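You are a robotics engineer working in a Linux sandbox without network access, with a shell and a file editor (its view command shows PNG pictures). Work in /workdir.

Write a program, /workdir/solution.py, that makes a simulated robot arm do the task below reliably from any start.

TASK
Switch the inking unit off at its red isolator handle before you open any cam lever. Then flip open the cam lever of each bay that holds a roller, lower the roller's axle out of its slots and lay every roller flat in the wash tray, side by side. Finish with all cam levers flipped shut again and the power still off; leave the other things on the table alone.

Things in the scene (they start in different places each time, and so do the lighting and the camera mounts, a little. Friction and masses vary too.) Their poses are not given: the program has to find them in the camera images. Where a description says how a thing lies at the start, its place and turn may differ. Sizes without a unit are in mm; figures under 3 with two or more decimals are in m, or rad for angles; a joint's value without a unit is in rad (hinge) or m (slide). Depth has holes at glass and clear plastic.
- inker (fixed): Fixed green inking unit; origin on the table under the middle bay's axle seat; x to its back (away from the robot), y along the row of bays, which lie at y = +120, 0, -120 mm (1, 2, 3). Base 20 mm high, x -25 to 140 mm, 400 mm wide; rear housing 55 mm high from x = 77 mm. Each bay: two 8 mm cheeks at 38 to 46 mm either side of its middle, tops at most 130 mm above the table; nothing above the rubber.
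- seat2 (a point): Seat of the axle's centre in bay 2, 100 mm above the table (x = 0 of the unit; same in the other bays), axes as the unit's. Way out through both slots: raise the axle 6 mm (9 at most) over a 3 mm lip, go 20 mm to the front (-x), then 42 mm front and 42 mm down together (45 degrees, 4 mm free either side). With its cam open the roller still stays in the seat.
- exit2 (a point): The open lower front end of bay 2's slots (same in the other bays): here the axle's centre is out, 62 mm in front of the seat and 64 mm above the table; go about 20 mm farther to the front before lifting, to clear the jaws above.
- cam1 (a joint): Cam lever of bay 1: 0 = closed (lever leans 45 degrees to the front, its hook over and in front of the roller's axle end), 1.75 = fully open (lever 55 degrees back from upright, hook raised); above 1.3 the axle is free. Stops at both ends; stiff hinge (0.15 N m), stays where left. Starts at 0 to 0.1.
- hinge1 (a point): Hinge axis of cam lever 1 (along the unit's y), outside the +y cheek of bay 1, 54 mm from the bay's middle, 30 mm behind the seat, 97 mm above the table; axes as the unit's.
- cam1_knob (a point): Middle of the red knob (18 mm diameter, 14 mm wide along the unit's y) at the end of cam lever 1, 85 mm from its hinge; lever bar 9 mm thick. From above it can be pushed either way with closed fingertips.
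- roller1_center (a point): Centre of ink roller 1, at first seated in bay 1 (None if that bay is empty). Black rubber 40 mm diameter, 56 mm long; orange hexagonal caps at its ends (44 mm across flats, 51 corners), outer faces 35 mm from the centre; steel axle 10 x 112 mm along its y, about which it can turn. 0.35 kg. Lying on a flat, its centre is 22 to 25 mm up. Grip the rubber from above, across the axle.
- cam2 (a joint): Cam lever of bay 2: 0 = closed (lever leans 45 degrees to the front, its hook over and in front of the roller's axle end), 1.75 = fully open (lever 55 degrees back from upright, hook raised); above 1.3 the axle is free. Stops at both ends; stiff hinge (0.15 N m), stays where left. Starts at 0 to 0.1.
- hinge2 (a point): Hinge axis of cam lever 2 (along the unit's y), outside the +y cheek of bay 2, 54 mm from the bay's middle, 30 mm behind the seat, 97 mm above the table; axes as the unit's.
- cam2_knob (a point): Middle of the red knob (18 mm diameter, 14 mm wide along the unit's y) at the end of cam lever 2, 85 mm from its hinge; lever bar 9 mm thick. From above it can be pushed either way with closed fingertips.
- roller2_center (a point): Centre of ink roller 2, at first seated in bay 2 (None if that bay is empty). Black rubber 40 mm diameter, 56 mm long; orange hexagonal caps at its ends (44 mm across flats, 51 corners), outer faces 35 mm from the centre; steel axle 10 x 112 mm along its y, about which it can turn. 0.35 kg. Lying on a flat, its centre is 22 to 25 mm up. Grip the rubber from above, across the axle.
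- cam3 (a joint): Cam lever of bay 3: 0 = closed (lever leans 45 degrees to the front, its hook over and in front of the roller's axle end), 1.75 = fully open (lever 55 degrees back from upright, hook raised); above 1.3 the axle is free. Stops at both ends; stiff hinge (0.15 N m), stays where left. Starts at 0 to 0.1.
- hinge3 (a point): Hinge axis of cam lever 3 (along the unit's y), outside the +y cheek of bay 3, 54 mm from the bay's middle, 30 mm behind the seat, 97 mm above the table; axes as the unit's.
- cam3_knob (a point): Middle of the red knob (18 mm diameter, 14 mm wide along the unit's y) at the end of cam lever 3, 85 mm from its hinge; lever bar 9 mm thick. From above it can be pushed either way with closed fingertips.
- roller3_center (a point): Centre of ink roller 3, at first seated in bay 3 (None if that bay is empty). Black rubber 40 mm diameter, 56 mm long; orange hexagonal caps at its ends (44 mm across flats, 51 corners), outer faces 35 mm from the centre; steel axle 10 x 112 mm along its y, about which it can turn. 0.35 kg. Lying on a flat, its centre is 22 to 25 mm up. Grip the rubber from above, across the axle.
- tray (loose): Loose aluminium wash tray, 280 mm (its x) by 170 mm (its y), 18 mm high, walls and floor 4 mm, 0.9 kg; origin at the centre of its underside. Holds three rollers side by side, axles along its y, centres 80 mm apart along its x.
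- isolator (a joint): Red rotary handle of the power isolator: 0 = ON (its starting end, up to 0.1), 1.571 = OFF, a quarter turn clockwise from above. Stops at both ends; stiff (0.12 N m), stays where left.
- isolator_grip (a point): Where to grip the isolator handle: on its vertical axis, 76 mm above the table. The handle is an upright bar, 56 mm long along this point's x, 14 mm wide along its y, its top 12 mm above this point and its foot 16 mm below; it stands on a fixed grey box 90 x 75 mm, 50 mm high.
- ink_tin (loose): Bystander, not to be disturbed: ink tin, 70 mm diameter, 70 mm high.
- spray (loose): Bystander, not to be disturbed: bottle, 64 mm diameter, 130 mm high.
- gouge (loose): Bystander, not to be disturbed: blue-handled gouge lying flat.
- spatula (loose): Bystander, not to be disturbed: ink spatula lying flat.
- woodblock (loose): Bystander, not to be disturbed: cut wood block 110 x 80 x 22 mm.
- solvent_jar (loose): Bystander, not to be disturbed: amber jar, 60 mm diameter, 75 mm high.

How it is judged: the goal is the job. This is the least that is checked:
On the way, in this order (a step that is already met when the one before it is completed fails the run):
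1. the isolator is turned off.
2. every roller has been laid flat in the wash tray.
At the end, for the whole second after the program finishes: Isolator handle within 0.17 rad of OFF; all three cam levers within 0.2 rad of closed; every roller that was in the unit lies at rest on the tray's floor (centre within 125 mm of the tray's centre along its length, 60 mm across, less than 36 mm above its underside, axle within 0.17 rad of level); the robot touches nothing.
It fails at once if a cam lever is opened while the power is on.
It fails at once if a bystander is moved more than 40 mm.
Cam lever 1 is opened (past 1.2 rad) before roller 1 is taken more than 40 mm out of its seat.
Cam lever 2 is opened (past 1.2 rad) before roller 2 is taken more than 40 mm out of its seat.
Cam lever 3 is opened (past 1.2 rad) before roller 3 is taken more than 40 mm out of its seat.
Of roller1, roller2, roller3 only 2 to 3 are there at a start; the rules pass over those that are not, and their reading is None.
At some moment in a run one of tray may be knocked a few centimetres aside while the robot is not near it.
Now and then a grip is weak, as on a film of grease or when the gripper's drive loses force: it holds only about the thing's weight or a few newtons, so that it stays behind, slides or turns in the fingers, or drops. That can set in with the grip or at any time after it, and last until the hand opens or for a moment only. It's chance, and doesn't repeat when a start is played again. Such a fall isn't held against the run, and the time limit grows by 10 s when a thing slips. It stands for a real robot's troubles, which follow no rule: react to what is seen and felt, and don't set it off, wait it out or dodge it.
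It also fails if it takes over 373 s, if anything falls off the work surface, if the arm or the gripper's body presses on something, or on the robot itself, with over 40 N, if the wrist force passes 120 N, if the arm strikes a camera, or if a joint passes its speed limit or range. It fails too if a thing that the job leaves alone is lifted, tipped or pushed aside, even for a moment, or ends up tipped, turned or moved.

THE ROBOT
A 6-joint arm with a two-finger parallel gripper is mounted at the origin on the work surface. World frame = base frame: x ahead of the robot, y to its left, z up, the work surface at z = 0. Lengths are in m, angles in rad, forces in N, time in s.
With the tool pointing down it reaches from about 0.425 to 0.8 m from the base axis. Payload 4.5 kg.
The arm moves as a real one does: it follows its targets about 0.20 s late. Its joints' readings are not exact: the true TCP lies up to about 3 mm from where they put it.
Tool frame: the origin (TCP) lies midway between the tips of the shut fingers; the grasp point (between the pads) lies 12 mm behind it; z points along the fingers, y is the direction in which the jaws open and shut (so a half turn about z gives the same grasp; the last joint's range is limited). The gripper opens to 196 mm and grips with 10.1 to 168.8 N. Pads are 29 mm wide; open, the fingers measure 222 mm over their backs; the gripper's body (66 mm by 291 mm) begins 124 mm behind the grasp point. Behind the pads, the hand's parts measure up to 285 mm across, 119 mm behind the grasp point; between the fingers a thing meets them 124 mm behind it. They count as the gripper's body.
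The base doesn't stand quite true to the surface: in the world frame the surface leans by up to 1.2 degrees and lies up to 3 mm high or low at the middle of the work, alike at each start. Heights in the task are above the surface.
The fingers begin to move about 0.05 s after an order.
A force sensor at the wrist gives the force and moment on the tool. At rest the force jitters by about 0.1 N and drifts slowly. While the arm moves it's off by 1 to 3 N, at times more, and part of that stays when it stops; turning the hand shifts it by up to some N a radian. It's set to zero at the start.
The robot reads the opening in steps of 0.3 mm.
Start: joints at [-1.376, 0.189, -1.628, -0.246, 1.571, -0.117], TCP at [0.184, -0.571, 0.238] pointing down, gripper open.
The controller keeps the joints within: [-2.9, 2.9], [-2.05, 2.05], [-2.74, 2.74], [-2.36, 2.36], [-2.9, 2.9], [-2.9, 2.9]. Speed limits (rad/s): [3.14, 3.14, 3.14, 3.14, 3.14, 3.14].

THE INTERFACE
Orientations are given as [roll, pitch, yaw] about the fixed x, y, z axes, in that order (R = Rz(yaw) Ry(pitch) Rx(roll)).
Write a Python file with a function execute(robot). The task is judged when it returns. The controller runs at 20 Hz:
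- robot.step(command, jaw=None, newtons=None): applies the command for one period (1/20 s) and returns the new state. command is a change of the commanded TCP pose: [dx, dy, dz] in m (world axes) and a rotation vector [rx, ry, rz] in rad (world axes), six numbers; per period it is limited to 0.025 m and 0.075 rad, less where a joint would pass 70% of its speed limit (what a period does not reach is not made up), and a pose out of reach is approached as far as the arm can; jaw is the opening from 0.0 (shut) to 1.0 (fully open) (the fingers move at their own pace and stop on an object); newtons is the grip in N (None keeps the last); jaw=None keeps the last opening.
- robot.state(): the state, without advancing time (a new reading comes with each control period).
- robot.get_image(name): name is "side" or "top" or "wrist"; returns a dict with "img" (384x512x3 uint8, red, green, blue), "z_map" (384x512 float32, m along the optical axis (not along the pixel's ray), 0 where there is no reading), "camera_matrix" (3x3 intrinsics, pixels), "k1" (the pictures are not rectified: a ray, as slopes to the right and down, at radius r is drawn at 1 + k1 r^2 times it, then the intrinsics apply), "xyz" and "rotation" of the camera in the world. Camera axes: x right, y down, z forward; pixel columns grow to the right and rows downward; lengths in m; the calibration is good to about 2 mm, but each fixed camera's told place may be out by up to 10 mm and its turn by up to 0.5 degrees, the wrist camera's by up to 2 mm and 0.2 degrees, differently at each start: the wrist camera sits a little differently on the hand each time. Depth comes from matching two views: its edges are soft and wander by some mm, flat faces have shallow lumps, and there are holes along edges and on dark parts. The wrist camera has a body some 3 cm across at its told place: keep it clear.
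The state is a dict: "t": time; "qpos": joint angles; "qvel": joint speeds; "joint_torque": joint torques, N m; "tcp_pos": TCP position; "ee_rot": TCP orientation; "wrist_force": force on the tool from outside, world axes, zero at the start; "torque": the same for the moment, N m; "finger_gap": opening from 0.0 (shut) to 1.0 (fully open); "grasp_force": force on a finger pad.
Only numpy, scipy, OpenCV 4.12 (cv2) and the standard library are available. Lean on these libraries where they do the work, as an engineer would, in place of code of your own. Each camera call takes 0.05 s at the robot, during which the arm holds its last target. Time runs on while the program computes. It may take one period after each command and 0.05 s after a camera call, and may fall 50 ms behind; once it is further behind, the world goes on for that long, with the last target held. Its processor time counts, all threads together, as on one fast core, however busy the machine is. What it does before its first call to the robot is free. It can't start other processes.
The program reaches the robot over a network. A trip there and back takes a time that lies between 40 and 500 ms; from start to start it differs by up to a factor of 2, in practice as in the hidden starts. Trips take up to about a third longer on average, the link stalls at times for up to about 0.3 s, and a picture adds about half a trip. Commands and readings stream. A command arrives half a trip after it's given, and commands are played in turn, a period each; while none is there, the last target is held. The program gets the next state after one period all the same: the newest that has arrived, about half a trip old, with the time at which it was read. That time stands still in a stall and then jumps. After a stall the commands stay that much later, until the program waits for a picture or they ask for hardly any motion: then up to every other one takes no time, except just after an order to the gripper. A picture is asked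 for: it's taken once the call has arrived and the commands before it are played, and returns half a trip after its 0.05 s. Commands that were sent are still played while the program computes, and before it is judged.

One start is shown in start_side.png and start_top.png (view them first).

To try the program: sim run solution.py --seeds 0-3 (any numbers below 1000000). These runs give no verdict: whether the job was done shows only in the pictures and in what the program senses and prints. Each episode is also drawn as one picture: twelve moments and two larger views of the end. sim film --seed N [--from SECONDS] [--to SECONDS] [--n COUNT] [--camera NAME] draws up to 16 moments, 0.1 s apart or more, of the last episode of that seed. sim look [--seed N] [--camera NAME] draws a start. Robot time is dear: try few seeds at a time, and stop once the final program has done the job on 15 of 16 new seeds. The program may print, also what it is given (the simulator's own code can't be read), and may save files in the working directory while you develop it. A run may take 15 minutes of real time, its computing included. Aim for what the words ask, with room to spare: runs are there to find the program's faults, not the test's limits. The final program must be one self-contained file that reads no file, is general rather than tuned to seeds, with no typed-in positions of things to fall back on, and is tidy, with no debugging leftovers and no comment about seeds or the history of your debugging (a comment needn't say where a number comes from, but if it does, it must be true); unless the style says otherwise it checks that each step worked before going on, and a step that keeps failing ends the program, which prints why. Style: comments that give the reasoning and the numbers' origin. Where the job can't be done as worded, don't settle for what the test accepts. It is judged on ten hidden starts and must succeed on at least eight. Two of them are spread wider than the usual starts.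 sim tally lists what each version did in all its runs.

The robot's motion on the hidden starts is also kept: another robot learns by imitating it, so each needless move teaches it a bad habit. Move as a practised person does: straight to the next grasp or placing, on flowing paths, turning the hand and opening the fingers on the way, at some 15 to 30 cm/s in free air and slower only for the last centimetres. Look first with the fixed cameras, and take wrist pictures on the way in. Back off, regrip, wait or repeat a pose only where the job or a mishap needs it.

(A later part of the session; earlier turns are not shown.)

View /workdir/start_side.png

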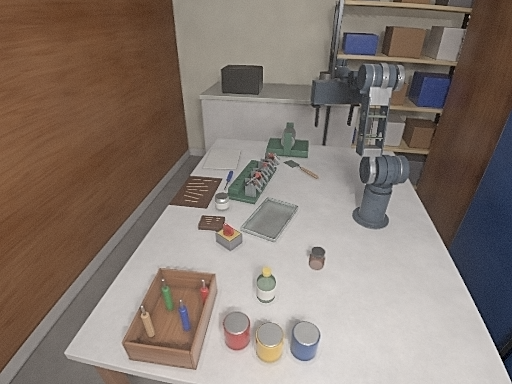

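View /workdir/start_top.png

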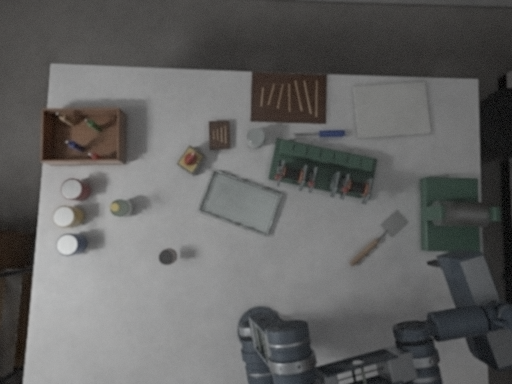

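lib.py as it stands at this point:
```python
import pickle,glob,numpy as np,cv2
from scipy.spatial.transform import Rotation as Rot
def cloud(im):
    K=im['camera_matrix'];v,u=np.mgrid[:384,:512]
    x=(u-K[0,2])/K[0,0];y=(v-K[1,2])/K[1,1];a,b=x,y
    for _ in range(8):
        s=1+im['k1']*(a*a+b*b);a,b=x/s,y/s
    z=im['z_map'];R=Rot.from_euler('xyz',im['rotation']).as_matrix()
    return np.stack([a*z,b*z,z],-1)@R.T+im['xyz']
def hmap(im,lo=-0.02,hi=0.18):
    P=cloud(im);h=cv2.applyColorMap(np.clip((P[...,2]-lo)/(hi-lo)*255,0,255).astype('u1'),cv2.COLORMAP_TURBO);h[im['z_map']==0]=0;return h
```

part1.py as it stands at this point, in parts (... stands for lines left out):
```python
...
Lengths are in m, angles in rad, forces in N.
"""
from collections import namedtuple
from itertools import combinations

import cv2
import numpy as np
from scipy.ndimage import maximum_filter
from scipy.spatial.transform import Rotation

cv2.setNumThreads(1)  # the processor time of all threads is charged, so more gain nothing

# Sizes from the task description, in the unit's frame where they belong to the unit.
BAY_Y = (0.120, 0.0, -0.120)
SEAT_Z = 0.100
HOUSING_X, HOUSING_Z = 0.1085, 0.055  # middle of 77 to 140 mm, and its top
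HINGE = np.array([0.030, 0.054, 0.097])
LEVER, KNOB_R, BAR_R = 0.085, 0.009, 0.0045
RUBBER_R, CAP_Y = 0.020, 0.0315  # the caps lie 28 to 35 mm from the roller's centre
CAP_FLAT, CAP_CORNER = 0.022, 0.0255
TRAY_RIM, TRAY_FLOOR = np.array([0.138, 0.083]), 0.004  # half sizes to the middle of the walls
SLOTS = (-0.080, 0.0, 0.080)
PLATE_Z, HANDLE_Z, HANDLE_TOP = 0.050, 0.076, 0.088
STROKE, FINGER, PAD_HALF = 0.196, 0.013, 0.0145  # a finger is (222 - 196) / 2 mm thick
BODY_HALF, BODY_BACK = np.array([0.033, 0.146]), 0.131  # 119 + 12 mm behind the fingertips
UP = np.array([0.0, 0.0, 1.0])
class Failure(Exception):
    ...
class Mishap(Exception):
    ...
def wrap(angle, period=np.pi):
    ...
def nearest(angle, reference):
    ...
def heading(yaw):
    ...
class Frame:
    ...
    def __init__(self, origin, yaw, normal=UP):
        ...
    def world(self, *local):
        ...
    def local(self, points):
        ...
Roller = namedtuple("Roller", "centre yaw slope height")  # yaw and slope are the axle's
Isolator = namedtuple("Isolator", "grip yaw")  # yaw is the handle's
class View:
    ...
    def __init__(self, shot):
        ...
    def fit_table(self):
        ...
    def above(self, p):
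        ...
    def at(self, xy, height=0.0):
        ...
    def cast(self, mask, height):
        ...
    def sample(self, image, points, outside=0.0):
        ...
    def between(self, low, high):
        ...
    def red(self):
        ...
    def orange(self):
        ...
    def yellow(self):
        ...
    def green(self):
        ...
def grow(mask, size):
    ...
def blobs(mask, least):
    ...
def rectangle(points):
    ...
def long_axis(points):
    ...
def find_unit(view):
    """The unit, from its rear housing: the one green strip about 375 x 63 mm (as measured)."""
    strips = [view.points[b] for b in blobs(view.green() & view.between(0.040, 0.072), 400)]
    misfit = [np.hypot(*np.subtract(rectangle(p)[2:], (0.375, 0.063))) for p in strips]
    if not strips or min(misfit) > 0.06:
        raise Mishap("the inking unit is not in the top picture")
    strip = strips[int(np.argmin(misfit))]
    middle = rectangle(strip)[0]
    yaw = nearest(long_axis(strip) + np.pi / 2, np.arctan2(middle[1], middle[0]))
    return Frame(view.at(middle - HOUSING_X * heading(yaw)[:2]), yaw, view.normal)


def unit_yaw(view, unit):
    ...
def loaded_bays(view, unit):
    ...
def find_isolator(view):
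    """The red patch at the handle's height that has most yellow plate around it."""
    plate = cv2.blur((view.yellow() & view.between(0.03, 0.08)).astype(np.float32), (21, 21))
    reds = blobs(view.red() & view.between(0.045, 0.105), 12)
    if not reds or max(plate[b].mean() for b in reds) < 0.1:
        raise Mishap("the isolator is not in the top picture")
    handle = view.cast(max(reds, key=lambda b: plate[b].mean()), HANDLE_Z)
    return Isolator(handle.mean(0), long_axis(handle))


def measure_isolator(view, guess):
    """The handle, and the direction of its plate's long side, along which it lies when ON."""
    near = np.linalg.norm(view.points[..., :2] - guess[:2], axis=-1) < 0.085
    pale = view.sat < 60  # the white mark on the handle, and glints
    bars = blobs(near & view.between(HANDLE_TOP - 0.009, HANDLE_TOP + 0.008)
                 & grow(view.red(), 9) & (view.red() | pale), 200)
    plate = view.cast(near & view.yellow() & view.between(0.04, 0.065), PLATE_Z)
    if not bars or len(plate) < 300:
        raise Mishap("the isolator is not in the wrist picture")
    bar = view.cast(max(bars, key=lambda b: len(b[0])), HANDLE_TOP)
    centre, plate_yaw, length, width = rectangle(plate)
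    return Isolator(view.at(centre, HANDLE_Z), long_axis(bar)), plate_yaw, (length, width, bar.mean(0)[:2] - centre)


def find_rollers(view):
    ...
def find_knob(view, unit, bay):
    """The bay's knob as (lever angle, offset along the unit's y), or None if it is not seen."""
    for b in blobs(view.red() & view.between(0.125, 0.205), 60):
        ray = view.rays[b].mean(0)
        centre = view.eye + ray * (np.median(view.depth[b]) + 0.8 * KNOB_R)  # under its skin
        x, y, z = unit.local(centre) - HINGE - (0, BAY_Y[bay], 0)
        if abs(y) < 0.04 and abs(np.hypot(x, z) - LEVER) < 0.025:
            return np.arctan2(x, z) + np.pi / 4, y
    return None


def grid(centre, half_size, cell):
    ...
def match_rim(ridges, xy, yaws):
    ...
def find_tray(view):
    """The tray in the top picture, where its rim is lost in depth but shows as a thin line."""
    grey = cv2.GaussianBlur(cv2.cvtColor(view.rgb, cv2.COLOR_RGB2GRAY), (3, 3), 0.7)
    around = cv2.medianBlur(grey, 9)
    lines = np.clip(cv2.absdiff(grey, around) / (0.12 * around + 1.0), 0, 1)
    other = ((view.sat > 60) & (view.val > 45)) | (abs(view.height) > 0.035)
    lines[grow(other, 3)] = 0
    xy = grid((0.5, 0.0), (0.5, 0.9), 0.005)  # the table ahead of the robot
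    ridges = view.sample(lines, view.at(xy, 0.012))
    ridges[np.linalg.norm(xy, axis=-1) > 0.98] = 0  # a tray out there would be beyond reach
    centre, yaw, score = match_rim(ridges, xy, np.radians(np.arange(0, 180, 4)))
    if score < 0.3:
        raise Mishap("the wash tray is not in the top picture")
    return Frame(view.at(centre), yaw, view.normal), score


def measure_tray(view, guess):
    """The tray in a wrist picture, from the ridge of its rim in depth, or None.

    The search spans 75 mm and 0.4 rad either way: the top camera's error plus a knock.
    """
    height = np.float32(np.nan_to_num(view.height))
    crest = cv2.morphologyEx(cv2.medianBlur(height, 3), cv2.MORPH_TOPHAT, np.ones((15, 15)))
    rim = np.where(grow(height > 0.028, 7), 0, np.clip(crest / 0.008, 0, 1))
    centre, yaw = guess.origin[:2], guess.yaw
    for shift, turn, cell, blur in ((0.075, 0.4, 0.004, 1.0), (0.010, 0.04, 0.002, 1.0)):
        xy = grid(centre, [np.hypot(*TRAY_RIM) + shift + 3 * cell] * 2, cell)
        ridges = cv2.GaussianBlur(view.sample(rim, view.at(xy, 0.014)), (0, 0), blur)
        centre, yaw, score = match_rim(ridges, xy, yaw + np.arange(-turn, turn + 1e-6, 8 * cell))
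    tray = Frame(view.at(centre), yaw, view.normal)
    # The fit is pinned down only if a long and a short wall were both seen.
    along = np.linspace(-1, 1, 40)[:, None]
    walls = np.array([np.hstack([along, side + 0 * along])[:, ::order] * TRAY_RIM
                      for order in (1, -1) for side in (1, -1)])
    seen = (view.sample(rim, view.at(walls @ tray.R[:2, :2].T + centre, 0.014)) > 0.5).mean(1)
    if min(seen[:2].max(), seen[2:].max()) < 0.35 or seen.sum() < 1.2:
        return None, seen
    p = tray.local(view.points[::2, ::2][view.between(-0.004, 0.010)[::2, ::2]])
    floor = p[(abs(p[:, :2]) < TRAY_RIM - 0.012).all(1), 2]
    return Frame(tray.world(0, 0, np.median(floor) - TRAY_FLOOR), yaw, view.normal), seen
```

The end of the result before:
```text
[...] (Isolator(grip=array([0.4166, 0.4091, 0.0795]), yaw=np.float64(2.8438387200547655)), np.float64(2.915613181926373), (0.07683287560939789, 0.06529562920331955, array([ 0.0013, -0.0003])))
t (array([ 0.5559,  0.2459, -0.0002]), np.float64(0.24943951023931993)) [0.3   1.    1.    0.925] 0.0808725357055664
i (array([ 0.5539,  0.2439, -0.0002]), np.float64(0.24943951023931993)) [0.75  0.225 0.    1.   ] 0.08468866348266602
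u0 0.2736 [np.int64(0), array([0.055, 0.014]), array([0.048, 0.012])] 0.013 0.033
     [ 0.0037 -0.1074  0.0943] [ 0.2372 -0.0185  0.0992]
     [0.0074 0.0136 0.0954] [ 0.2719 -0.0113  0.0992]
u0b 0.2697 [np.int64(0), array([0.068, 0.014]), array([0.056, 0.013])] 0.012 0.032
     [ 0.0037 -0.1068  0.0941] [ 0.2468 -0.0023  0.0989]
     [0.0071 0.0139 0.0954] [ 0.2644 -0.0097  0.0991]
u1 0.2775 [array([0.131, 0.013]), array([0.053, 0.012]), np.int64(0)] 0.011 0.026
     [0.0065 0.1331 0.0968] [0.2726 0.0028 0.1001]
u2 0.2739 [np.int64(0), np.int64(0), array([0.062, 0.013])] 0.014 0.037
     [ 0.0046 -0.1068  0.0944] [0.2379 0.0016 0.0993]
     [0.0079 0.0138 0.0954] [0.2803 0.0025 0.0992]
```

```bash
cd /workdir; python - <<'E'
s=open('part1.py').read()
s=s.replace('''    handle = view.cast(max(reds, key=lambda b: plate[b].mean()), HANDLE_Z)
    return Isolator(handle.mean(0), long_axis(handle))''','''    grip = view.cast(max(reds, key=lambda b: plate[b].mean()), HANDLE_Z).mean(0)
    # The handle stands on a red disc, so only its height tells which way it points.
    near = view.valid & (np.linalg.norm(view.points[..., :2] - grip[:2], axis=-1) < 0.035)
    highest = view.height[near] > np.percentile(view.height[near], 70)
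    return Isolator(grip, long_axis(view.points[near][highest]))''')
s=s.replace('''    plate = view.cast(near & view.yellow() & view.between(0.04, 0.065), PLATE_Z)
    if not bars or len(plate) < 300:''','''    plate = near & view.yellow() & view.between(PLATE_Z - 0.010, PLATE_Z + 0.015)
    if not bars or plate.sum() < 300:''')
s=s.replace('''    centre, plate_yaw, length, width = rectangle(plate)
    return Isolator(view.at(centre, HANDLE_Z), long_axis(bar)), plate_yaw, (length, width, bar.mean(0)[:2] - centre)''','''    centre, plate_yaw, _, _ = rectangle(view.cast(plate, np.median(view.height[plate])))
    return Isolator(view.at(centre, HANDLE_Z), long_axis(bar)), plate_yaw''')
s=s.replace("yaw, view.normal), score","yaw, view.normal)").replace("return None, seen","return None").replace("yaw, view.normal), seen","yaw, view.normal)")
s=s.replace("for shift, turn, cell, blur in ((0.075, 0.4, 0.004, 1.0), (0.010, 0.04, 0.002, 1.0))","for shift, turn, cell in ((0.075, 0.4, 0.004), (0.010, 0.032, 0.002))").replace("(0, 0), blur)","(0, 0), 1.0)")
s=s.replace("from scipy.ndimage import maximum_filter\n","")
open('part1.py','w').write(s)
E
cat > part2.py <<'E'


# ------------------------------------------------------------------------------------ moving

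PERIOD = 0.05
LAG_STEPS = 4  # the arm follows 0.2 s late, the fingers almost at once
FAST, NEAR, SLOW = 0.28, 0.12, 0.05  # m/s: free air, beside things, last centimetre
ACCEL = 0.8  # m/s^2, along the path and round its bends
# A turn of 1 rad counts as 0.21 m of path: 1.33 rad/s at FAST, under the controller's 1.5.
METRIC = np.array([1, 1, 1, 0.21, 0.21])
COLLISION = 35.0  # N; well above any force that the job needs, well below the 120 N limit

# A leg ends at a pose; its gap is ordered as the hand enters it; its end is rounded by blend.
Leg = namedtuple("Leg", "pose speed gap blend", defaults=(FAST, None, 0.05))


def pose(point, yaw, lean=0.0):
    """The fingertips' place, the hand's turn, and its lean about the tool's x axis."""
    return np.r_[point, yaw, lean]


def attitude(p):
    return Rotation.from_euler("xyz", [np.pi + p[4], 0, p[3]])


def backed(p, distance):
    """The pose drawn back along the fingers."""
    return pose(p[:3] - distance * attitude(p).as_matrix()[:, 2], *p[3:])


def raised(p, z):
    return np.r_[p[:2], z, p[3:]]


def in_free_reach(p):
    """A pose in free air, pulled in to the stated reach of the arm."""
    radius = np.hypot(*p[:2])
    return np.r_[p[:2] * np.clip(radius, 0.36, 0.80) / radius, p[2:]]


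def time_path(start, legs):
    """One pose per period along the rounded path, and for each the leg it is in."""
    corners = np.array([start] + [leg.pose for leg in legs]) * METRIC
    points, owner = [corners[0]], [0]

    def add(curve, leg):
        for point in curve:
            if np.linalg.norm(point - points[-1]) > 1e-5:
                points.append(point)
                owner.append(leg)

    for i, leg in enumerate(legs):
        before, corner, after = corners[i], corners[i + 1], corners[min(i + 2, len(legs))]
        back, on = np.linalg.norm(before - corner), np.linalg.norm(after - corner)
        cut = min(leg.blend, back / 2, on / 2)
        entry = corner + (before - corner) * cut / max(back, 1e-9)
        leave = corner + (after - corner) * cut / max(on, 1e-9)
        add(np.linspace(points[-1], entry, 4 + int(back / 0.002)), i)
        t = np.linspace(0, 1, 21)[:, None]
        bend = (1 - t) ** 2 * entry + 2 * t * (1 - t) * corner + t ** 2 * leave
        add(bend[:11], i)
        add(bend[11:], min(i + 1, len(legs) - 1))
    if len(points) < 3:
        return [legs[-1].pose], [len(legs) - 1]
    points, owner = np.array(points), np.array(owner)
    steps = np.diff(points, axis=0)
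    ds = np.linalg.norm(steps, axis=1)
    curvature = 2 * np.linalg.norm(np.diff(steps / ds[:, None], axis=0), axis=1) / (ds[1:] + ds[:-1])
    speed = np.array([leg.speed for leg in legs])[owner]
    # Near full stretch the elbow turns fast, and the controller would drop part of a command.
    speed = np.minimum(speed, np.interp(np.hypot(*points[:, :2].T), [0.74, 0.86], [FAST, 0.10]))
    speed = np.minimum(speed, np.r_[0, np.sqrt(ACCEL / (curvature + 1e-9)), 0])
    for i in range(len(ds)):
        speed[i + 1] = min(speed[i + 1], np.sqrt(speed[i] ** 2 + 2 * ACCEL * ds[i]))
    for i in reversed(range(len(ds))):
        speed[i] = min(speed[i], np.sqrt(speed[i + 1] ** 2 + 2 * ACCEL * ds[i]))
    times = np.r_[0, np.cumsum(2 * ds / (speed[1:] + speed[:-1]))]
    ticks = np.linspace(0, times[-1], int(np.ceil(times[-1] / PERIOD)) + 1)[1:]
    poses = np.column_stack([np.interp(ticks, times, column) for column in points.T]) / METRIC
    return poses, owner[np.minimum(np.searchsorted(times, ticks), len(owner) - 1)]


class Arm:
    """Streams poses to the robot and keeps track of the pose it last commanded."""

    def __init__(self, robot):
        self.robot = robot
        self.state = robot.state()
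        self.pose = pose(self.state["tcp_pos"], self.state["ee_rot"][2])
        self.turned = Rotation.from_euler("xyz", self.state["ee_rot"])
        self.tare = np.zeros(3)
        self.holding = False

    @property
    def gap(self):
        return self.state["finger_gap"] * STROKE

    @property
    def force(self):
        return self.state["wrist_force"] - self.tare

    def look(self, camera="wrist"):
        return View(self.robot.get_image(camera))

    def step(self, target=None, gap=None, newtons=None):
        target = self.pose if target is None else target
        turned = attitude(target)
        command = np.r_[target[:3] - self.pose[:3], (turned * self.turned.inv()).as_rotvec()]
        self.state = self.robot.step(command, None if gap is None else gap / STROKE, newtons)
        self.pose, self.turned = np.array(target), turned

    def move(self, *legs, limit=COLLISION, until=None):
        """Follow the legs without stopping, unless something is hit or the roller is lost."""
        poses, owners = time_path(self.pose, legs)
        for i, target in enumerate(poses):
            entered = owners[-1] if i == len(poses) - 1 else owners[max(i - LAG_STEPS, 0)]
            gaps = [leg.gap for leg in legs[:entered + 1] if leg.gap is not None]
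            self.step(target, gaps[-1] if gaps else None)
            if np.linalg.norm(self.force) > limit:
                self.relieve()
                raise Mishap("the hand met something in its way")
            if self.holding and self.gap < 2 * RUBBER_R - 0.008:
                self.move_to(self.pose + 2 * (poses[min(i + 1, len(poses) - 1)] - self.pose))
                raise Mishap("the roller slipped out of the fingers")
            if until and until():
                return True
        return False

    def move_to(self, target):
        """A short, unwatched move."""
        for p in time_path(self.pose, [Leg(target)])[0]:
            self.step(p)

    def relieve(self):
        """Take back the commands that ran on while a contact's reading was on its way here."""
        touch = self.state["tcp_pos"] + 0.002 * self.force / np.linalg.norm(self.force)
        while np.linalg.norm(touch - self.pose[:3]) > 1e-6:
            way = touch - self.pose[:3]
            self.step(self.pose + np.r_[way * min(1, 0.02 / np.linalg.norm(way)), 0, 0])
        self.settle()

    def settle(self, tolerance=0.0008):
        """Wait until the readings, which come late, show the hand at its target."""
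        for _ in range(30):
            turn = (Rotation.from_euler("xyz", self.state["ee_rot"]) * self.turned.inv()).magnitude()
            if np.linalg.norm(self.state["tcp_pos"] - self.pose[:3]) < tolerance and turn < 0.01:
                return
            self.step()

    def grip(self, width, newtons):
        """Close on a thing of this width, taring the force sensor while the fingers are free."""
        for _ in range(LAG_STEPS - 1):
            self.step()
        self.step(gap=0.0, newtons=newtons)
        free, firm = [self.state["wrist_force"]], 0
        for _ in range(40):
            self.step()
            if self.gap > width + 0.007 and self.state["grasp_force"] < 1:
                free.append(self.state["wrist_force"])
            firm = firm + 1 if self.state["grasp_force"] > 0.6 * newtons else 0
            if firm >= 2:
                break
        self.tare = np.mean(free[-3:], axis=0)
        if abs(self.gap - width) > 0.007:
            raise Mishap(f"the fingers closed to {1000 * self.gap:.0f} mm, not {1000 * width:.0f}")

    def release(self, gap):
        """Open the fingers; commands are played in turn, so three periods see them clear."""
        self.holding = False
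        self.step(gap=gap)
        self.step()
        self.step()
E
cat > ex3.py <<'E'

def execute(robot):
    a=Arm(robot);top=a.look('top');unit=find_unit(top);iso=find_isolator(top);tray=find_tray(top);bays=loaded_bays(top,unit)
    yaw=nearest(iso.yaw,0.1)
    hov=pose(iso.grip+0.07*UP,yaw)
    a.move(Leg(pose([*(0.55*heading(np.arctan2(hov[1],hov[0])-0.45))[:2],0.22],yaw),gap=0.04,blend=0.2),Leg(hov))
    print('guess',iso);iso,on=measure_isolator(a.look(),iso.grip);print(iso,on)
    yaw=nearest(iso.yaw,yaw);g=pose(iso.grip-0.010*UP,yaw)
    mark('iso down')
    a.move(Leg(backed(g,.035),NEAR),Leg(g,0.08));mark('grip');a.grip(0.014,15);mark('turn')
    a.move(Leg(pose(g[:3],nearest(on,yaw)-np.pi/2+0.02),0.22));mark('turned');a.settle();a.release(0.04)
    a.move(Leg(backed(a.pose,0.08)));i2,on2=measure_isolator(a.look(),iso.grip);print('off',wrap(on2-i2.yaw+np.pi/2),i2.grip-iso.grip)
    mark('tounit')
    bay=bays[0];yaw=unit.yaw-np.pi/2;by=BAY_Y[bay]
    a.move(Leg(pose(unit.world(-.06,.3,.2),yaw),gap=0.0,blend=.1),Leg(pose(unit.world(-.06,by+.054,.2),yaw)))
    v=a.look();r=min(find_rollers(v),key=lambda r:np.linalg.norm(r.centre-unit.world(0,by,.1)));uy=unit_yaw(v,unit)
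    unit=Frame(v.at(r.centre),uy,v.normal);unit.origin=unit.world(0,-by,0);print(find_knob(v,unit,bay));yaw=uy-np.pi/2
    def tip(angle,side,off=0):
        th=angle-np.pi/4;aw=-side*th;d=0.007;s=max(KNOB_R,(BAR_R+d*np.sin(aw))/np.cos(aw))
        return pose(unit.world(*(HINGE+[LEVER*np.sin(th)+side*(s+FINGER+off),by,LEVER*np.cos(th)-d])),yaw)
    mark('open')
    a.move(Leg(tip(0,-1,.007),NEAR,blend=.006),*[Leg(tip(t,-1),NEAR) for t in np.linspace(0.05,1.65,9)])
    v=a.look();print('knob',find_knob(v,unit,bay));r=min(find_rollers(v),key=lambda r:np.linalg.norm(r.centre-unit.world(0,by,.1)));print(unit.local(r.centre),r.height)
    c=unit.world(0,by,.1-.012);g=pose(c,yaw);mark('toroller')
    a.move(Leg(pose(unit.world(.05,by+.02,.165),yaw),blend=.02),Leg(backed(g,.065),gap=.06,blend=.02),Leg(g,NEAR));mark('grip');a.grip(.04,40);a.holding=True
    def rel(x,z):return pose(c+unit.R@[x,0,z],yaw)
    for _ in range(6):a.step()
    for x in (.001,-.001,0):
        mark('probe %f'%x);a.step(rel(x,0))
        for _ in range(12):a.step()
    mark('raise');a.move(Leg(rel(0,.006),SLOW))
    for _ in range(14):a.step()
    mark('slot');a.move(Leg(rel(-.02,.006),.04,blend=.002),Leg(rel(-.062,-.036),.06,blend=.004),Leg(rel(-.09,-.036),NEAR,blend=.008),Leg(pose(unit.world(-.105,by,.105),yaw),blend=.03),Leg(pose(unit.world(-.105,.25,.105),yaw)),Leg(pose(tray.world(0,0,.105),nearest(tray.yaw+np.pi/2,yaw))))
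    v=a.look();tray=measure_tray(v,tray);g=pose(tray.world(0,0,.004+.028-.012),nearest(tray.yaw+np.pi/2,a.pose[3]));mark('down')
    a.move(Leg(backed(g,.03)),Leg(g,NEAR))
    for _ in range(12):a.step()
    mark('creep');a.move(Leg(backed(g,-.008),.005),limit=60)
    for _ in range(12):a.step()
    mark('rel');a.release(.056);a.move(Leg(backed(g,.06)),Leg(raised(g,.18)-np.r_[.035*heading(g[3]),0,0]));v=a.look();print([(tray.local(r.centre),r) for r in find_rollers(v)])
    a.move(Leg(raised(tip(1.75,1,.007),.19),gap=0.),Leg(tip(1.75,1,.007),NEAR,blend=.006));mark('close')
    a.move(*[Leg(tip(t,1),NEAR) for t in np.linspace(1.7,.1,9)]);print(find_knob(a.look(),unit,bay));mark('creep')
    a.move(Leg(tip(-.06,1),.008),limit=30)
    for _ in range(12):a.step()
    print(find_knob(a.look(),unit,bay));a.move(Leg(backed(a.pose,.04)));print(find_knob(a.look(),unit,bay))
E
cat > harness.py <<'E'

import pickle as _pk, traceback as _tb
_LOG=[];_IM=[];_MARK=[]
def mark(s):_MARK.append((len(_LOG),s))
class _R:
    def __init__(s,r):s.r=r;s.p=None
    def state(s):return s.r.state()
    def step(s,c,jaw=None,newtons=None):
        if s.p is None:s.p=np.array(s.r.state()['tcp_pos'])
        s.p=s.p+np.array(c[:3])
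        if 'inject' in globals():jaw,newtons=inject(s,jaw,newtons)
        st=s.r.step(c,jaw,newtons);_LOG.append((s.p,jaw,st));return st
    def get_image(s,n):
        im=s.r.get_image(n);_IM.append((len(_LOG),n,im));return im
_ex=execute
def execute(robot):
    try:_ex(_R(robot))
    except Exception:print(_tb.format_exc())
    k='%05d'%(_IM[0][2]['xyz'][0]*1e5);print('key',k)
    _pk.dump((_LOG,_IM,_MARK),open('/workdir/data/run_%s.pkl'%k,'wb'))
E
cat > dump.py <<'E'
import pickle,sys,numpy as np
np.set_printoptions(suppress=True,linewidth=170)
L,I,M=pickle.load(open('data/run_%s.pkl'%sys.argv[1],'rb'));want=sys.argv[3:];st=int(sys.argv[2]);cur=''
for i,(p,j,s) in enumerate(L):
    for k,m in M:
        if k==i:print('--',m,round(s['t'],2));cur=m
    if any(cur.startswith(w) for w in want) and i%st==0:print(i,'%.2f'%s['t'],(1000*s['tcp_pos']).round(1),(1000*(p-s['tcp_pos'])).round(1),'F',s['wrist_force'].round(1),'Tz %.2f gap %.1f gf %.1f'%(s['torque'][2],s['finger_gap']*196,s['grasp_force']))
E
cat part1.py part2.py ex3.py harness.py > dev.py; python -c "
from dev import *
p,o=time_path(pose([.2,-.5,.2],0),[Leg(pose([.5,0,.2],1)),Leg(pose([.5,0,.1],1),NEAR)]);print(len(p),np.round(np.linalg.norm(np.diff(p*METRIC,axis=0),axis=1)*20,2),o)
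import pickle,glob
for f in sorted(glob.glob('data/ex*')):
    d=pickle.load(open(f,'rb'));i=find_isolator(View(d['top']));j,on=measure_isolator(View(d['i']),i.grip);print(wrap(i.yaw-j.yaw),wrap(on-j.yaw))
" && sim run dev.py --seeds 0-1
```

```text
65 [0.05 0.1  0.14 0.18 0.22 0.26 0.28 0.28 0.28 0.28 0.28 0.28 0.28 0.28
 0.28 0.28 0.28 0.28 0.28 0.28 0.28 0.28 0.28 0.28 0.28 0.28 0.28 0.28
 0.28 0.28 0.28 0.28 0.28 0.28 0.28 0.28 0.28 0.28 0.28 0.28 0.28 0.28
 0.28 0.26 0.23 0.19 0.17 0.14 0.12 0.12 0.12 0.12 0.12 0.12 0.12 0.12
 0.12 0.12 0.12 0.12 0.12 0.1  0.06 0.02] [0 0 0 0 0 0 0 0 0 0 0 0 0 0 0 0 0 0 0 0 0 0 0 0 0 0 0 0 0 0 0 0 0 0 0 0 0
 0 0 0 0 0 0 0 0 0 0 0 1 1 1 1 1 1 1 1 1 1 1 1 1 1 1 1 1]
0.041205123701006485 0.11783801749596101
-0.07989150321105631 0.030038544067823914
0.126701005878596 0.08364847758666016
-0.03625291920793172 0.07177459502966199
seed 0: ran (9.54 s, 0.05 s of it while the program computed)
  peaks (forces smoothed over 0.04 s; joint_speed as a share of its limit): {'wrist_N': 35.52, 'joint_speed': 0.32}
  printed:
    guess Isolator(grip=array([0.4095123 , 0.47401192, 0.09086781]), yaw=np.float64(-2.999392984824918))
    Isolator(grip=array([0.39732143, 0.47525954, 0.08249104]), yaw=np.float64(-3.1006423933142724)) 0.09760661829562625
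    Traceback (most recent call last):
      File "/workdir/dev.py", line 604, in execute
        try:_ex(_R(robot))
            ~~~^^^^^^^^^^^
      File "/workdir/dev.py", line 554, in execute
        a.move(Leg(pose(g[:3],nearest(on,yaw)-np.pi/2+0.02),0.22));mark('turned');a.settle();a.release(0.04)
        ~~~~~~^^^^^^^^^^^^^^^^^^^^^^^^^^^^^^^^^^^^^^^^^^^^^^^^^^^^
      File "/workdir/dev.py", line 492, in move
        raise Mishap("the hand met something in its way")
    program.Mishap: the hand met something in its way
    
    key 40082
seed 1: ran (14.77 s, 0.05 s of it while the program computed)
  peaks (forces smoothed over 0.04 s; joint_speed as a share of its limit): {'wrist_N': 35.17, 'joint_speed': 0.33}
  printed:
    guess Isolator(grip=array([0.41504485, 0.51240019, 0.08528608]), yaw=np.float64(0.8262106070959606))
    Isolator(grip=array([0.41949812, 0.4985702 , 0.08224566]), yaw=np.float64(0.7966349623178642)) 0.8970827505579378
    off -0.026816981974557397 [0.00149676 0.0050348  0.00031859]
    Traceback (most recent call last):
      File "/workdir/dev.py", line 604, in execute
        try:_ex(_R(robot))
            ~~~^^^^^^^^^^^
      File "/workdir/dev.py", line 559, in execute
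        v=a.look();r=min(find_rollers(v),key=lambda r:np.linalg.norm(r.centre-unit.world(0,by,.1)));uy=unit_yaw(v,unit)
                     ~~~^^^^^^^^^^^^^^^^^^^^^^^^^^^^^^^^^^^^^^^^^^^^^^^^^^^^^^^^^^^^^^^^^^^^^^^^^^^
    ValueError: min() iterable argument is empty
    
    key 37859
seed 0 drawn, picture: /workdir/pics/film_16_0.png
seed 1 drawn, picture: /workdir/pics/film_16_1.png
2 run
```

```bash
cd /workdir; python dump.py 40082 1 grip turn;python dump.py 37859 2 grip turn; python - <<'E'
import pickle,cv2,numpy as np
a=pickle.load(open('data/run_40082.pkl','rb'))[1];b=pickle.load(open('data/run_37859.pkl','rb'))[1]
cv2.imwrite('a.png',np.hstack([x[2]['img'][:290,:,::-1] for x in (a[1],*b[1:])]))
E
```

View /workdir/a.png

```text
-- iso down 5.03
-- grip 6.08
112 6.08 [397.7 475.2  89.2] [ -0.4   0.  -16.7] F [-2.5 -0.5 -0.2] Tz 0.02 gap 39.9 gf 0.0
113 6.12 [397.6 475.2  85.8] [ -0.3   0.  -13.3] F [-2.8 -0.8  0.1] Tz 0.02 gap 39.9 gf 0.0
114 6.18 [397.5 475.1  81.5] [-0.2  0.1 -9. ] F [-2.9 -1.3  0.3] Tz 0.02 gap 39.9 gf 0.0
115 6.22 [397.4 475.1  79. ] [-0.1  0.2 -6.5] F [-3.1 -2.1 -0.6] Tz 0.02 gap 39.9 gf 0.0
116 6.28 [397.3 475.   76.5] [ 0.   0.3 -4. ] F [-3.4 -1.4 -0.6] Tz 0.02 gap 39.9 gf 0.0
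117 6.33 [397.3 475.   75.2] [ 0.   0.2 -2.7] F [-3.  -1.5 -0. ] Tz 0.02 gap 39.9 gf 0.0
118 6.38 [397.4 475.1  74.4] [-0.1  0.2 -1.9] F [-2.5 -1.3 -0.3] Tz 0.02 gap 36.4 gf 0.0
119 6.43 [397.4 475.1  73.9] [-0.1  0.1 -1.4] F [-2.8 -1.3 -0.2] Tz 0.03 gap 28.1 gf 0.0
120 6.48 [397.5 475.2  73.6] [-0.1  0.1 -1.1] F [-2.7 -1.3 -0. ] Tz 0.02 gap 17.6 gf 0.0
121 6.53 [397.4 475.7  73.6] [-0.  -0.5 -1.1] F [-2.   0.9  0.5] Tz 0.01 gap 13.9 gf 14.8
122 6.58 [397.4 475.8  73.6] [-0.  -0.5 -1.1] F [-3.5 -0.3  2.1] Tz 0.02 gap 13.9 gf 15.0
-- turn 6.63
123 6.63 [397.4 475.8  73.6] [-0.  -0.5 -1.1] F [-4.2 -0.3  3.5] Tz 0.02 gap 13.9 gf 15.0
124 6.68 [397.4 475.8  73.6] [-0.  -0.5 -1.1] F [-4.4 -0.7  4.3] Tz 0.02 gap 13.9 gf 15.0
125 6.73 [397.4 475.8  73.6] [-0.1 -0.5 -1.1] F [-5.  -0.8  5.4] Tz 0.02 gap 13.9 gf 15.0
126 6.78 [397.4 475.8  73.6] [-0.1 -0.5 -1.1] F [-5.4 -1.   6. ] Tz 0.04 gap 13.9 gf 15.0
127 6.83 [397.4 475.8  73.6] [-0.1 -0.5 -1.1] F [-5.6 -1.1  6.6] Tz 0.15 gap 13.9 gf 15.0
128 6.88 [397.4 475.8  73.6] [-0.1 -0.5 -1.1] F [-5.1 -0.7  6.3] Tz 0.16 gap 13.9 gf 15.0
129 6.93 [397.4 475.8  73.6] [-0.  -0.5 -1.1] F [-4.8  0.4  5.2] Tz 0.17 gap 13.9 gf 15.0
130 6.98 [397.4 475.9  73.6] [-0.1 -0.6 -1.1] F [-4.4  1.3  5.2] Tz 0.17 gap 13.9 gf 15.0
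131 7.03 [397.4 475.9  73.6] [-0.  -0.7 -1.1] F [-3.5  2.   4.2] Tz 0.18 gap 13.9 gf 15.0
132 7.08 [397.3 476.   73.6] [-0.  -0.7 -1.1] F [-2.9  4.9  3. ] Tz 0.20 gap 13.9 gf 15.0
133 7.13 [397.3 476.1  73.6] [-0.  -0.9 -1.1] F [-2.1  6.9  2.3] Tz 0.20 gap 13.9 gf 15.0
134 7.18 [397.3 476.3  73.6] [ 0.  -1.  -1.1] F [-0.4  9.2  0.4] Tz 0.20 gap 13.9 gf 15.0
135 7.23 [397.3 476.4  73.6] [ 0.  -1.1 -1.1] F [ 1.9 12.2 -2.5] Tz 0.21 gap 13.9 gf 15.0
136 7.28 [397.3 476.5  73.6] [ 0.  -1.3 -1.1] F [ 3.8 12.9 -4.4] Tz 0.21 gap 13.9 gf 15.0
137 7.33 [397.3 476.7  73.6] [-0.  -1.4 -1.2] F [ 5.8 15.2 -5.7] Tz 0.22 gap 13.9 gf 15.0
138 7.38 [397.4 476.9  73.7] [-0.  -1.6 -1.2] F [ 6.6 17.4 -7.7] Tz 0.22 gap 13.9 gf 15.0
139 7.43 [397.4 477.   73.7] [-0.1 -1.7 -1.2] F [  8.1  19.9 -10. ] Tz 0.23 gap 13.9 gf 15.0
140 7.48 [397.4 477.1  73.7] [-0.1 -1.9 -1.2] F [  9.9  21.5 -12. ] Tz 0.24 gap 13.9 gf 15.0
141 7.53 [397.5 477.3  73.7] [-0.1 -2.  -1.2] F [ 11.6  23.3 -13.9] Tz 0.24 gap 14.2 gf 15.0
142 7.58 [397.5 477.4  73.7] [-0.2 -2.1 -1.2] F [ 13.7  24.4 -15.8] Tz 0.25 gap 14.2 gf 14.9
143 7.63 [397.5 477.5  73.7] [-0.2 -2.3 -1.3] F [ 13.7  25.6 -17. ] Tz 0.25 gap 14.2 gf 15.0
144 7.67 [397.6 477.6  73.7] [ 0.9  1.5 -0.9] F [ 13.1  25.7 -16.8] Tz 0.25 gap 14.5 gf 14.9
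145 7.72 [397.6 477.6  73.7] [ 0.9  1.5 -0.9] F [ 13.5  26.4 -17.3] Tz 0.26 gap 14.8 gf 14.9
146 7.78 [397.6 477.6  73.7] [ 0.9  1.4 -0.9] F [ 14.7  26.6 -17.3] Tz 0.25 gap 15.0 gf 14.9
147 7.83 [397.7 477.9  73.7] [ 0.8  1.2 -0.9] F [ 15.7  25.3 -19.3] Tz 0.23 gap 15.0 gf 14.9
148 7.88 [398.2 478.4  73.7] [ 0.3  0.7 -0.9] F [ 15.7  22.6 -17.3] Tz 0.21 gap 13.9 gf 14.5
149 7.93 [398.4 478.6  73.6] [ 0.1  0.4 -0.8] F [ 6.6 12.7 -4.8] Tz 0.17 gap 13.9 gf 15.0
150 7.98 [398.5 478.8  73.6] [-0.   0.3 -0.8] F [ 2.5  6.6 -0.6] Tz 0.16 gap 13.9 gf 15.0
151 8.03 [398.6 478.8  73.6] [-0.1  0.2 -0.7] F [1.1 3.8 1.7] Tz 0.14 gap 13.9 gf 15.0
152 8.07 [398.6 478.8  73.5] [-0.1  0.2 -0.7] F [-0.1  2.9  3.7] Tz 0.14 gap 13.9 gf 15.0
153 8.13 [398.6 478.9  73.5] [-0.1  0.2 -0.7] F [-0.7  1.6  4.6] Tz 0.13 gap 13.9 gf 15.0
-- iso down 5.39
-- grip 6.39
118 6.45 [419.5 498.8  86.7] [  0.   -0.3 -14.4] F [ 0.3  2.6 -0.7] Tz 0.04 gap 39.9 gf 0.0
120 6.55 [419.4 498.6  79.5] [ 0.1  0.  -7.3] F [-0.4  3.5 -0.2] Tz 0.04 gap 39.9 gf 0.0
122 6.64 [419.4 498.4  75.6] [ 0.1  0.2 -3.4] F [-0.5  2.4 -0.5] Tz 0.04 gap 39.9 gf 0.0
124 6.74 [419.5 498.5  73.9] [ 0.   0.1 -1.7] F [-0.3  2.4  0.2] Tz 0.04 gap 33.8 gf 0.0
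126 6.85 [420.8 497.5  73.4] [-1.2  1.1 -1.2] F [ 2.9 -3.5  0.7] Tz 0.07 gap 14.2 gf 8.1
128 6.95 [420.7 497.6  73.4] [-1.2  1.  -1.1] F [-2.1 -4.4  7.4] Tz 0.12 gap 14.2 gf 15.0
-- turn 6.99
130 7.05 [420.7 497.6  73.4] [-1.2  1.  -1.1] F [-2.5 -5.2  8.2] Tz 0.12 gap 14.2 gf 15.0
132 7.14 [420.7 497.6  73.4] [-1.2  0.9 -1.1] F [-2.7 -5.3  8.6] Tz 0.12 gap 14.2 gf 15.0
134 7.24 [420.7 497.6  73.4] [-1.2  0.9 -1.1] F [-3.1 -5.4  8.5] Tz 0.15 gap 14.2 gf 15.0
136 7.35 [420.7 497.7  73.4] [-1.2  0.9 -1.1] F [-4.6 -5.3  9.4] Tz 0.16 gap 14.2 gf 15.0
138 7.45 [420.6 497.8  73.4] [-1.   0.8 -1.1] F [-4.1 -4.5 10.3] Tz 0.17 gap 14.2 gf 15.0
140 7.54 [420.4 498.   73.4] [-0.9  0.6 -1.1] F [-5.8 -3.8  9.8] Tz 0.18 gap 13.9 gf 15.0
142 7.64 [420.2 498.2  73.4] [-0.7  0.3 -1.1] F [-5.7 -1.9  8.5] Tz 0.18 gap 13.9 gf 15.0
144 7.75 [419.9 498.5  73.4] [-0.4  0.  -1.1] F [-4.5 -0.1  7.8] Tz 0.19 gap 13.9 gf 15.0
146 7.83 [419.8 498.8  73.4] [-0.3 -0.2 -1.1] F [-4.3  3.8  7. ] Tz 0.20 gap 13.9 gf 15.0
148 7.95 [419.6 499.1  73.4] [-0.1 -0.6 -1.1] F [-0.1  6.8  4.3] Tz 0.20 gap 13.9 gf 15.0
150 8.05 [419.5 499.5  73.4] [ 0.  -0.9 -1.2] F [ 0.4 10.8  0.2] Tz 0.21 gap 13.9 gf 15.0
152 8.15 [419.4 499.8  73.5] [ 0.1 -1.2 -1.2] F [ 3.9 11.8 -1.7] Tz 0.21 gap 13.9 gf 15.0
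154 8.24 [419.4 500.1  73.5] [ 0.1 -1.6 -1.2] F [ 5.1 16.2 -5.4] Tz 0.22 gap 13.9 gf 15.0
156 8.34 [419.4 500.4  73.5] [ 0.2 -1.9 -1.2] F [ 8.  18.5 -8.6] Tz 0.23 gap 13.9 gf 15.0
158 8.44 [419.4 500.8  73.5] [ 0.1 -2.2 -1.3] F [ 10.5  22.6 -12.2] Tz 0.23 gap 13.9 gf 14.9
160 8.54 [419.4 501.1  73.5] [ 0.1 -2.5 -1.3] F [ 12.9  26.5 -15.8] Tz 0.24 gap 14.2 gf 14.9
162 8.64 [419.4 501.3  73.6] [ 0.1 -2.7 -1.3] F [ 14.6  27.9 -17.1] Tz 0.23 gap 14.2 gf 14.9
-- turned 8.69
164 8.74 [419.5 501.3  73.6] [ 0.  -2.8 -1.3] F [ 14.9  27.  -17.8] Tz 0.23 gap 14.8 gf 14.9
166 8.84 [419.5 501.4  73.6] [ 0.  -2.8 -1.3] F [ 15.1  26.8 -17.1] Tz 0.22 gap 15.3 gf 14.9
168 8.94 [419.5 501.4  73.6] [ 0.  -2.9 -1.3] F [ 14.4  27.6 -17.8] Tz 0.22 gap 15.3 gf 15.0
170 9.05 [419.5 501.4  73.6] [ 0.1 -2.9 -1.3] F [ 15.2  27.6 -17.7] Tz 0.22 gap 15.6 gf 15.0
172 9.14 [419.4 501.4  73.6] [ 0.1 -2.9 -1.3] F [ 15.   27.7 -17.4] Tz 0.22 gap 15.6 gf 15.0
174 9.24 [419.4 501.4  73.5] [ 0.1 -2.9 -1.3] F [ 14.9  27.7 -17.5] Tz 0.22 gap 15.6 gf 15.0
176 9.34 [419.4 501.4  73.5] [ 0.1 -2.9 -1.3] F [ 14.8  27.5 -17.5] Tz 0.21 gap 15.6 gf 15.0
178 9.45 [419.5 501.5  73.6] [ 0.  -2.9 -1.3] F [ 14.9  27.6 -17.4] Tz 0.22 gap 15.6 gf 15.0
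180 9.55 [419.4 501.4  73.5] [ 0.1 -2.9 -1.3] F [ 15.   27.7 -17.5] Tz 0.23 gap 15.6 gf 15.0
182 9.64 [419.4 501.4  73.6] [ 0.1 -2.9 -1.3] F [ 15.   27.6 -17.5] Tz 0.21 gap 15.6 gf 15.0
184 9.74 [419.5 501.4  73.6] [ 0.1 -2.9 -1.3] F [ 15.   27.6 -17.2] Tz 0.22 gap 15.6 gf 15.0
186 9.84 [419.4 501.4  73.5] [ 0.1 -2.9 -1.3] F [ 14.9  27.7 -17.4] Tz 0.22 gap 15.6 gf 15.0
188 9.94 [419.5 501.4  73.6] [ 0.  -2.9 -1.3] F [ 14.9  27.7 -17.5] Tz 0.22 gap 15.6 gf 15.0
190 10.05 [419.4 501.4  73.5] [ 0.1 -2.9 -1.3] F [ 14.9  27.8 -17.4] Tz 0.22 gap 15.6 gf 15.0
192 10.15 [419.4 501.4  73.5] [ 0.1 -2.9 -1.3] F [ 15.   27.7 -17.5] Tz 0.22 gap 15.6 gf 15.0
194 10.25 [419.4 501.4  73.5] [ 0.1 -2.9 -1.3] F [ 14.9  27.6 -17.5] Tz 0.22 gap 15.6 gf 15.0
196 10.34 [419.4 501.4  73.5] [ 0.1 -2.8  0.1] F [ 12.   23.2 -15.6] Tz 0.20 gap 15.9 gf 11.6
198 10.44 [419.7 498.8  72.3] [-0.2 -0.3  8.5] F [0.5 0.4 0.2] Tz 0.02 gap 31.0 gf 0.0
200 10.54 [419.4 498.6  72.1] [ 0.1  0.  23.8] F [ 0.7  0.8 -0.5] Tz 0.02 gap 38.8 gf 0.0
202 10.64 [418.8 497.8  73.4] [ 0.7  0.8 44.8] F [ 0.6  0.2 -2. ] Tz 0.02 gap 39.9 gf 0.0
204 10.74 [418.8 497.8  80.3] [ 0.7  0.8 56.8] F [ 0.5  1.1 -2.2] Tz 0.02 gap 39.9 gf 0.0
206 10.84 [419.2 498.1  93.8] [ 0.3  0.4 54.7] F [-0.8  1.9 -0.4] Tz 0.02 gap 39.9 gf 0.0
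208 10.94 [419.7 498.6 111.7] [-0.2 -0.  40.6] F [1.  2.3 1.8] Tz 0.02 gap 39.9 gf 0.0
-- tounit 11.25
```

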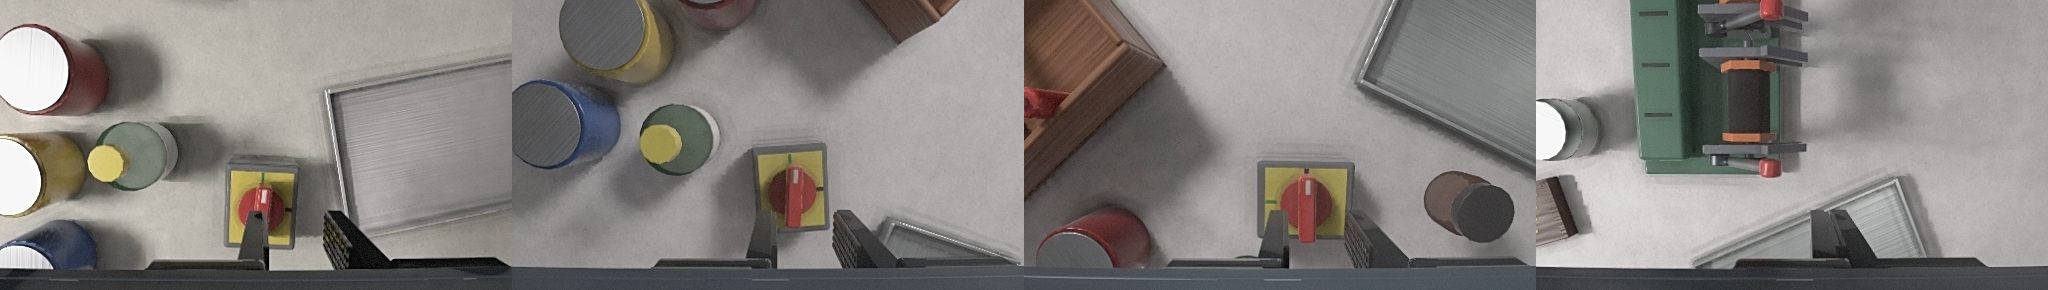

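```bash
cd /workdir; python - <<'E'
import pickle,glob
from part1 import *
np.set_printoptions(suppress=True,precision=4,linewidth=170)
b=pickle.load(open('data/run_37859.pkl','rb'))[1]
for x in b[1:]:print(View(x[2]).plane,x[2]['rotation'])
v=View(b[3][2])
for bl in blobs(v.orange(),40):
    p=v.points[bl][v.valid[bl]];print(len(bl[0]),len(p),rectangle(p)[2:],np.median(p,0),v.above(np.median(p,0)))
print(v.val[85:120,205:230].mean(),v.sat[85:120,205:230].mean(),v.valid[85:120,205:230].mean())
from lib import hmap
im=b[3][2]['img'][...,::-1].copy();o=im.copy();o[v.orange()]=(255,0,255)
cv2.imwrite('a.png',np.hstack([cv2.resize(k[30:230,130:330],None,fx=3,fy=3,interpolation=0) for k in (im,o,hmap(b[3][2]))]))
E
```

View /workdir/a.png

```text
[-0.0145  0.0078  0.0084] [ 2.9286 -0.0003 -0.7425]
[-0.0133  0.0027  0.0108] [ 2.9285  0.0008 -2.2242]
[-0.0138  0.0135  0.0066] [ 2.9291  0.0014 -3.0505]
79 78 (0.03899850696325302, 0.0077138845808804035) [ 0.5098 -0.0406  0.1165] 0.1173973720394447
509 505 (0.05016094818711281, 0.01139949169009924) [0.4986 0.0127 0.1193] 0.1193257360167627
428 411 (0.052897971123456955, 0.011621887795627117) [0.4953 0.0751 0.1199] 0.1190759576585302
47.42171428571429 18.565714285714286 0.9942857142857143
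```

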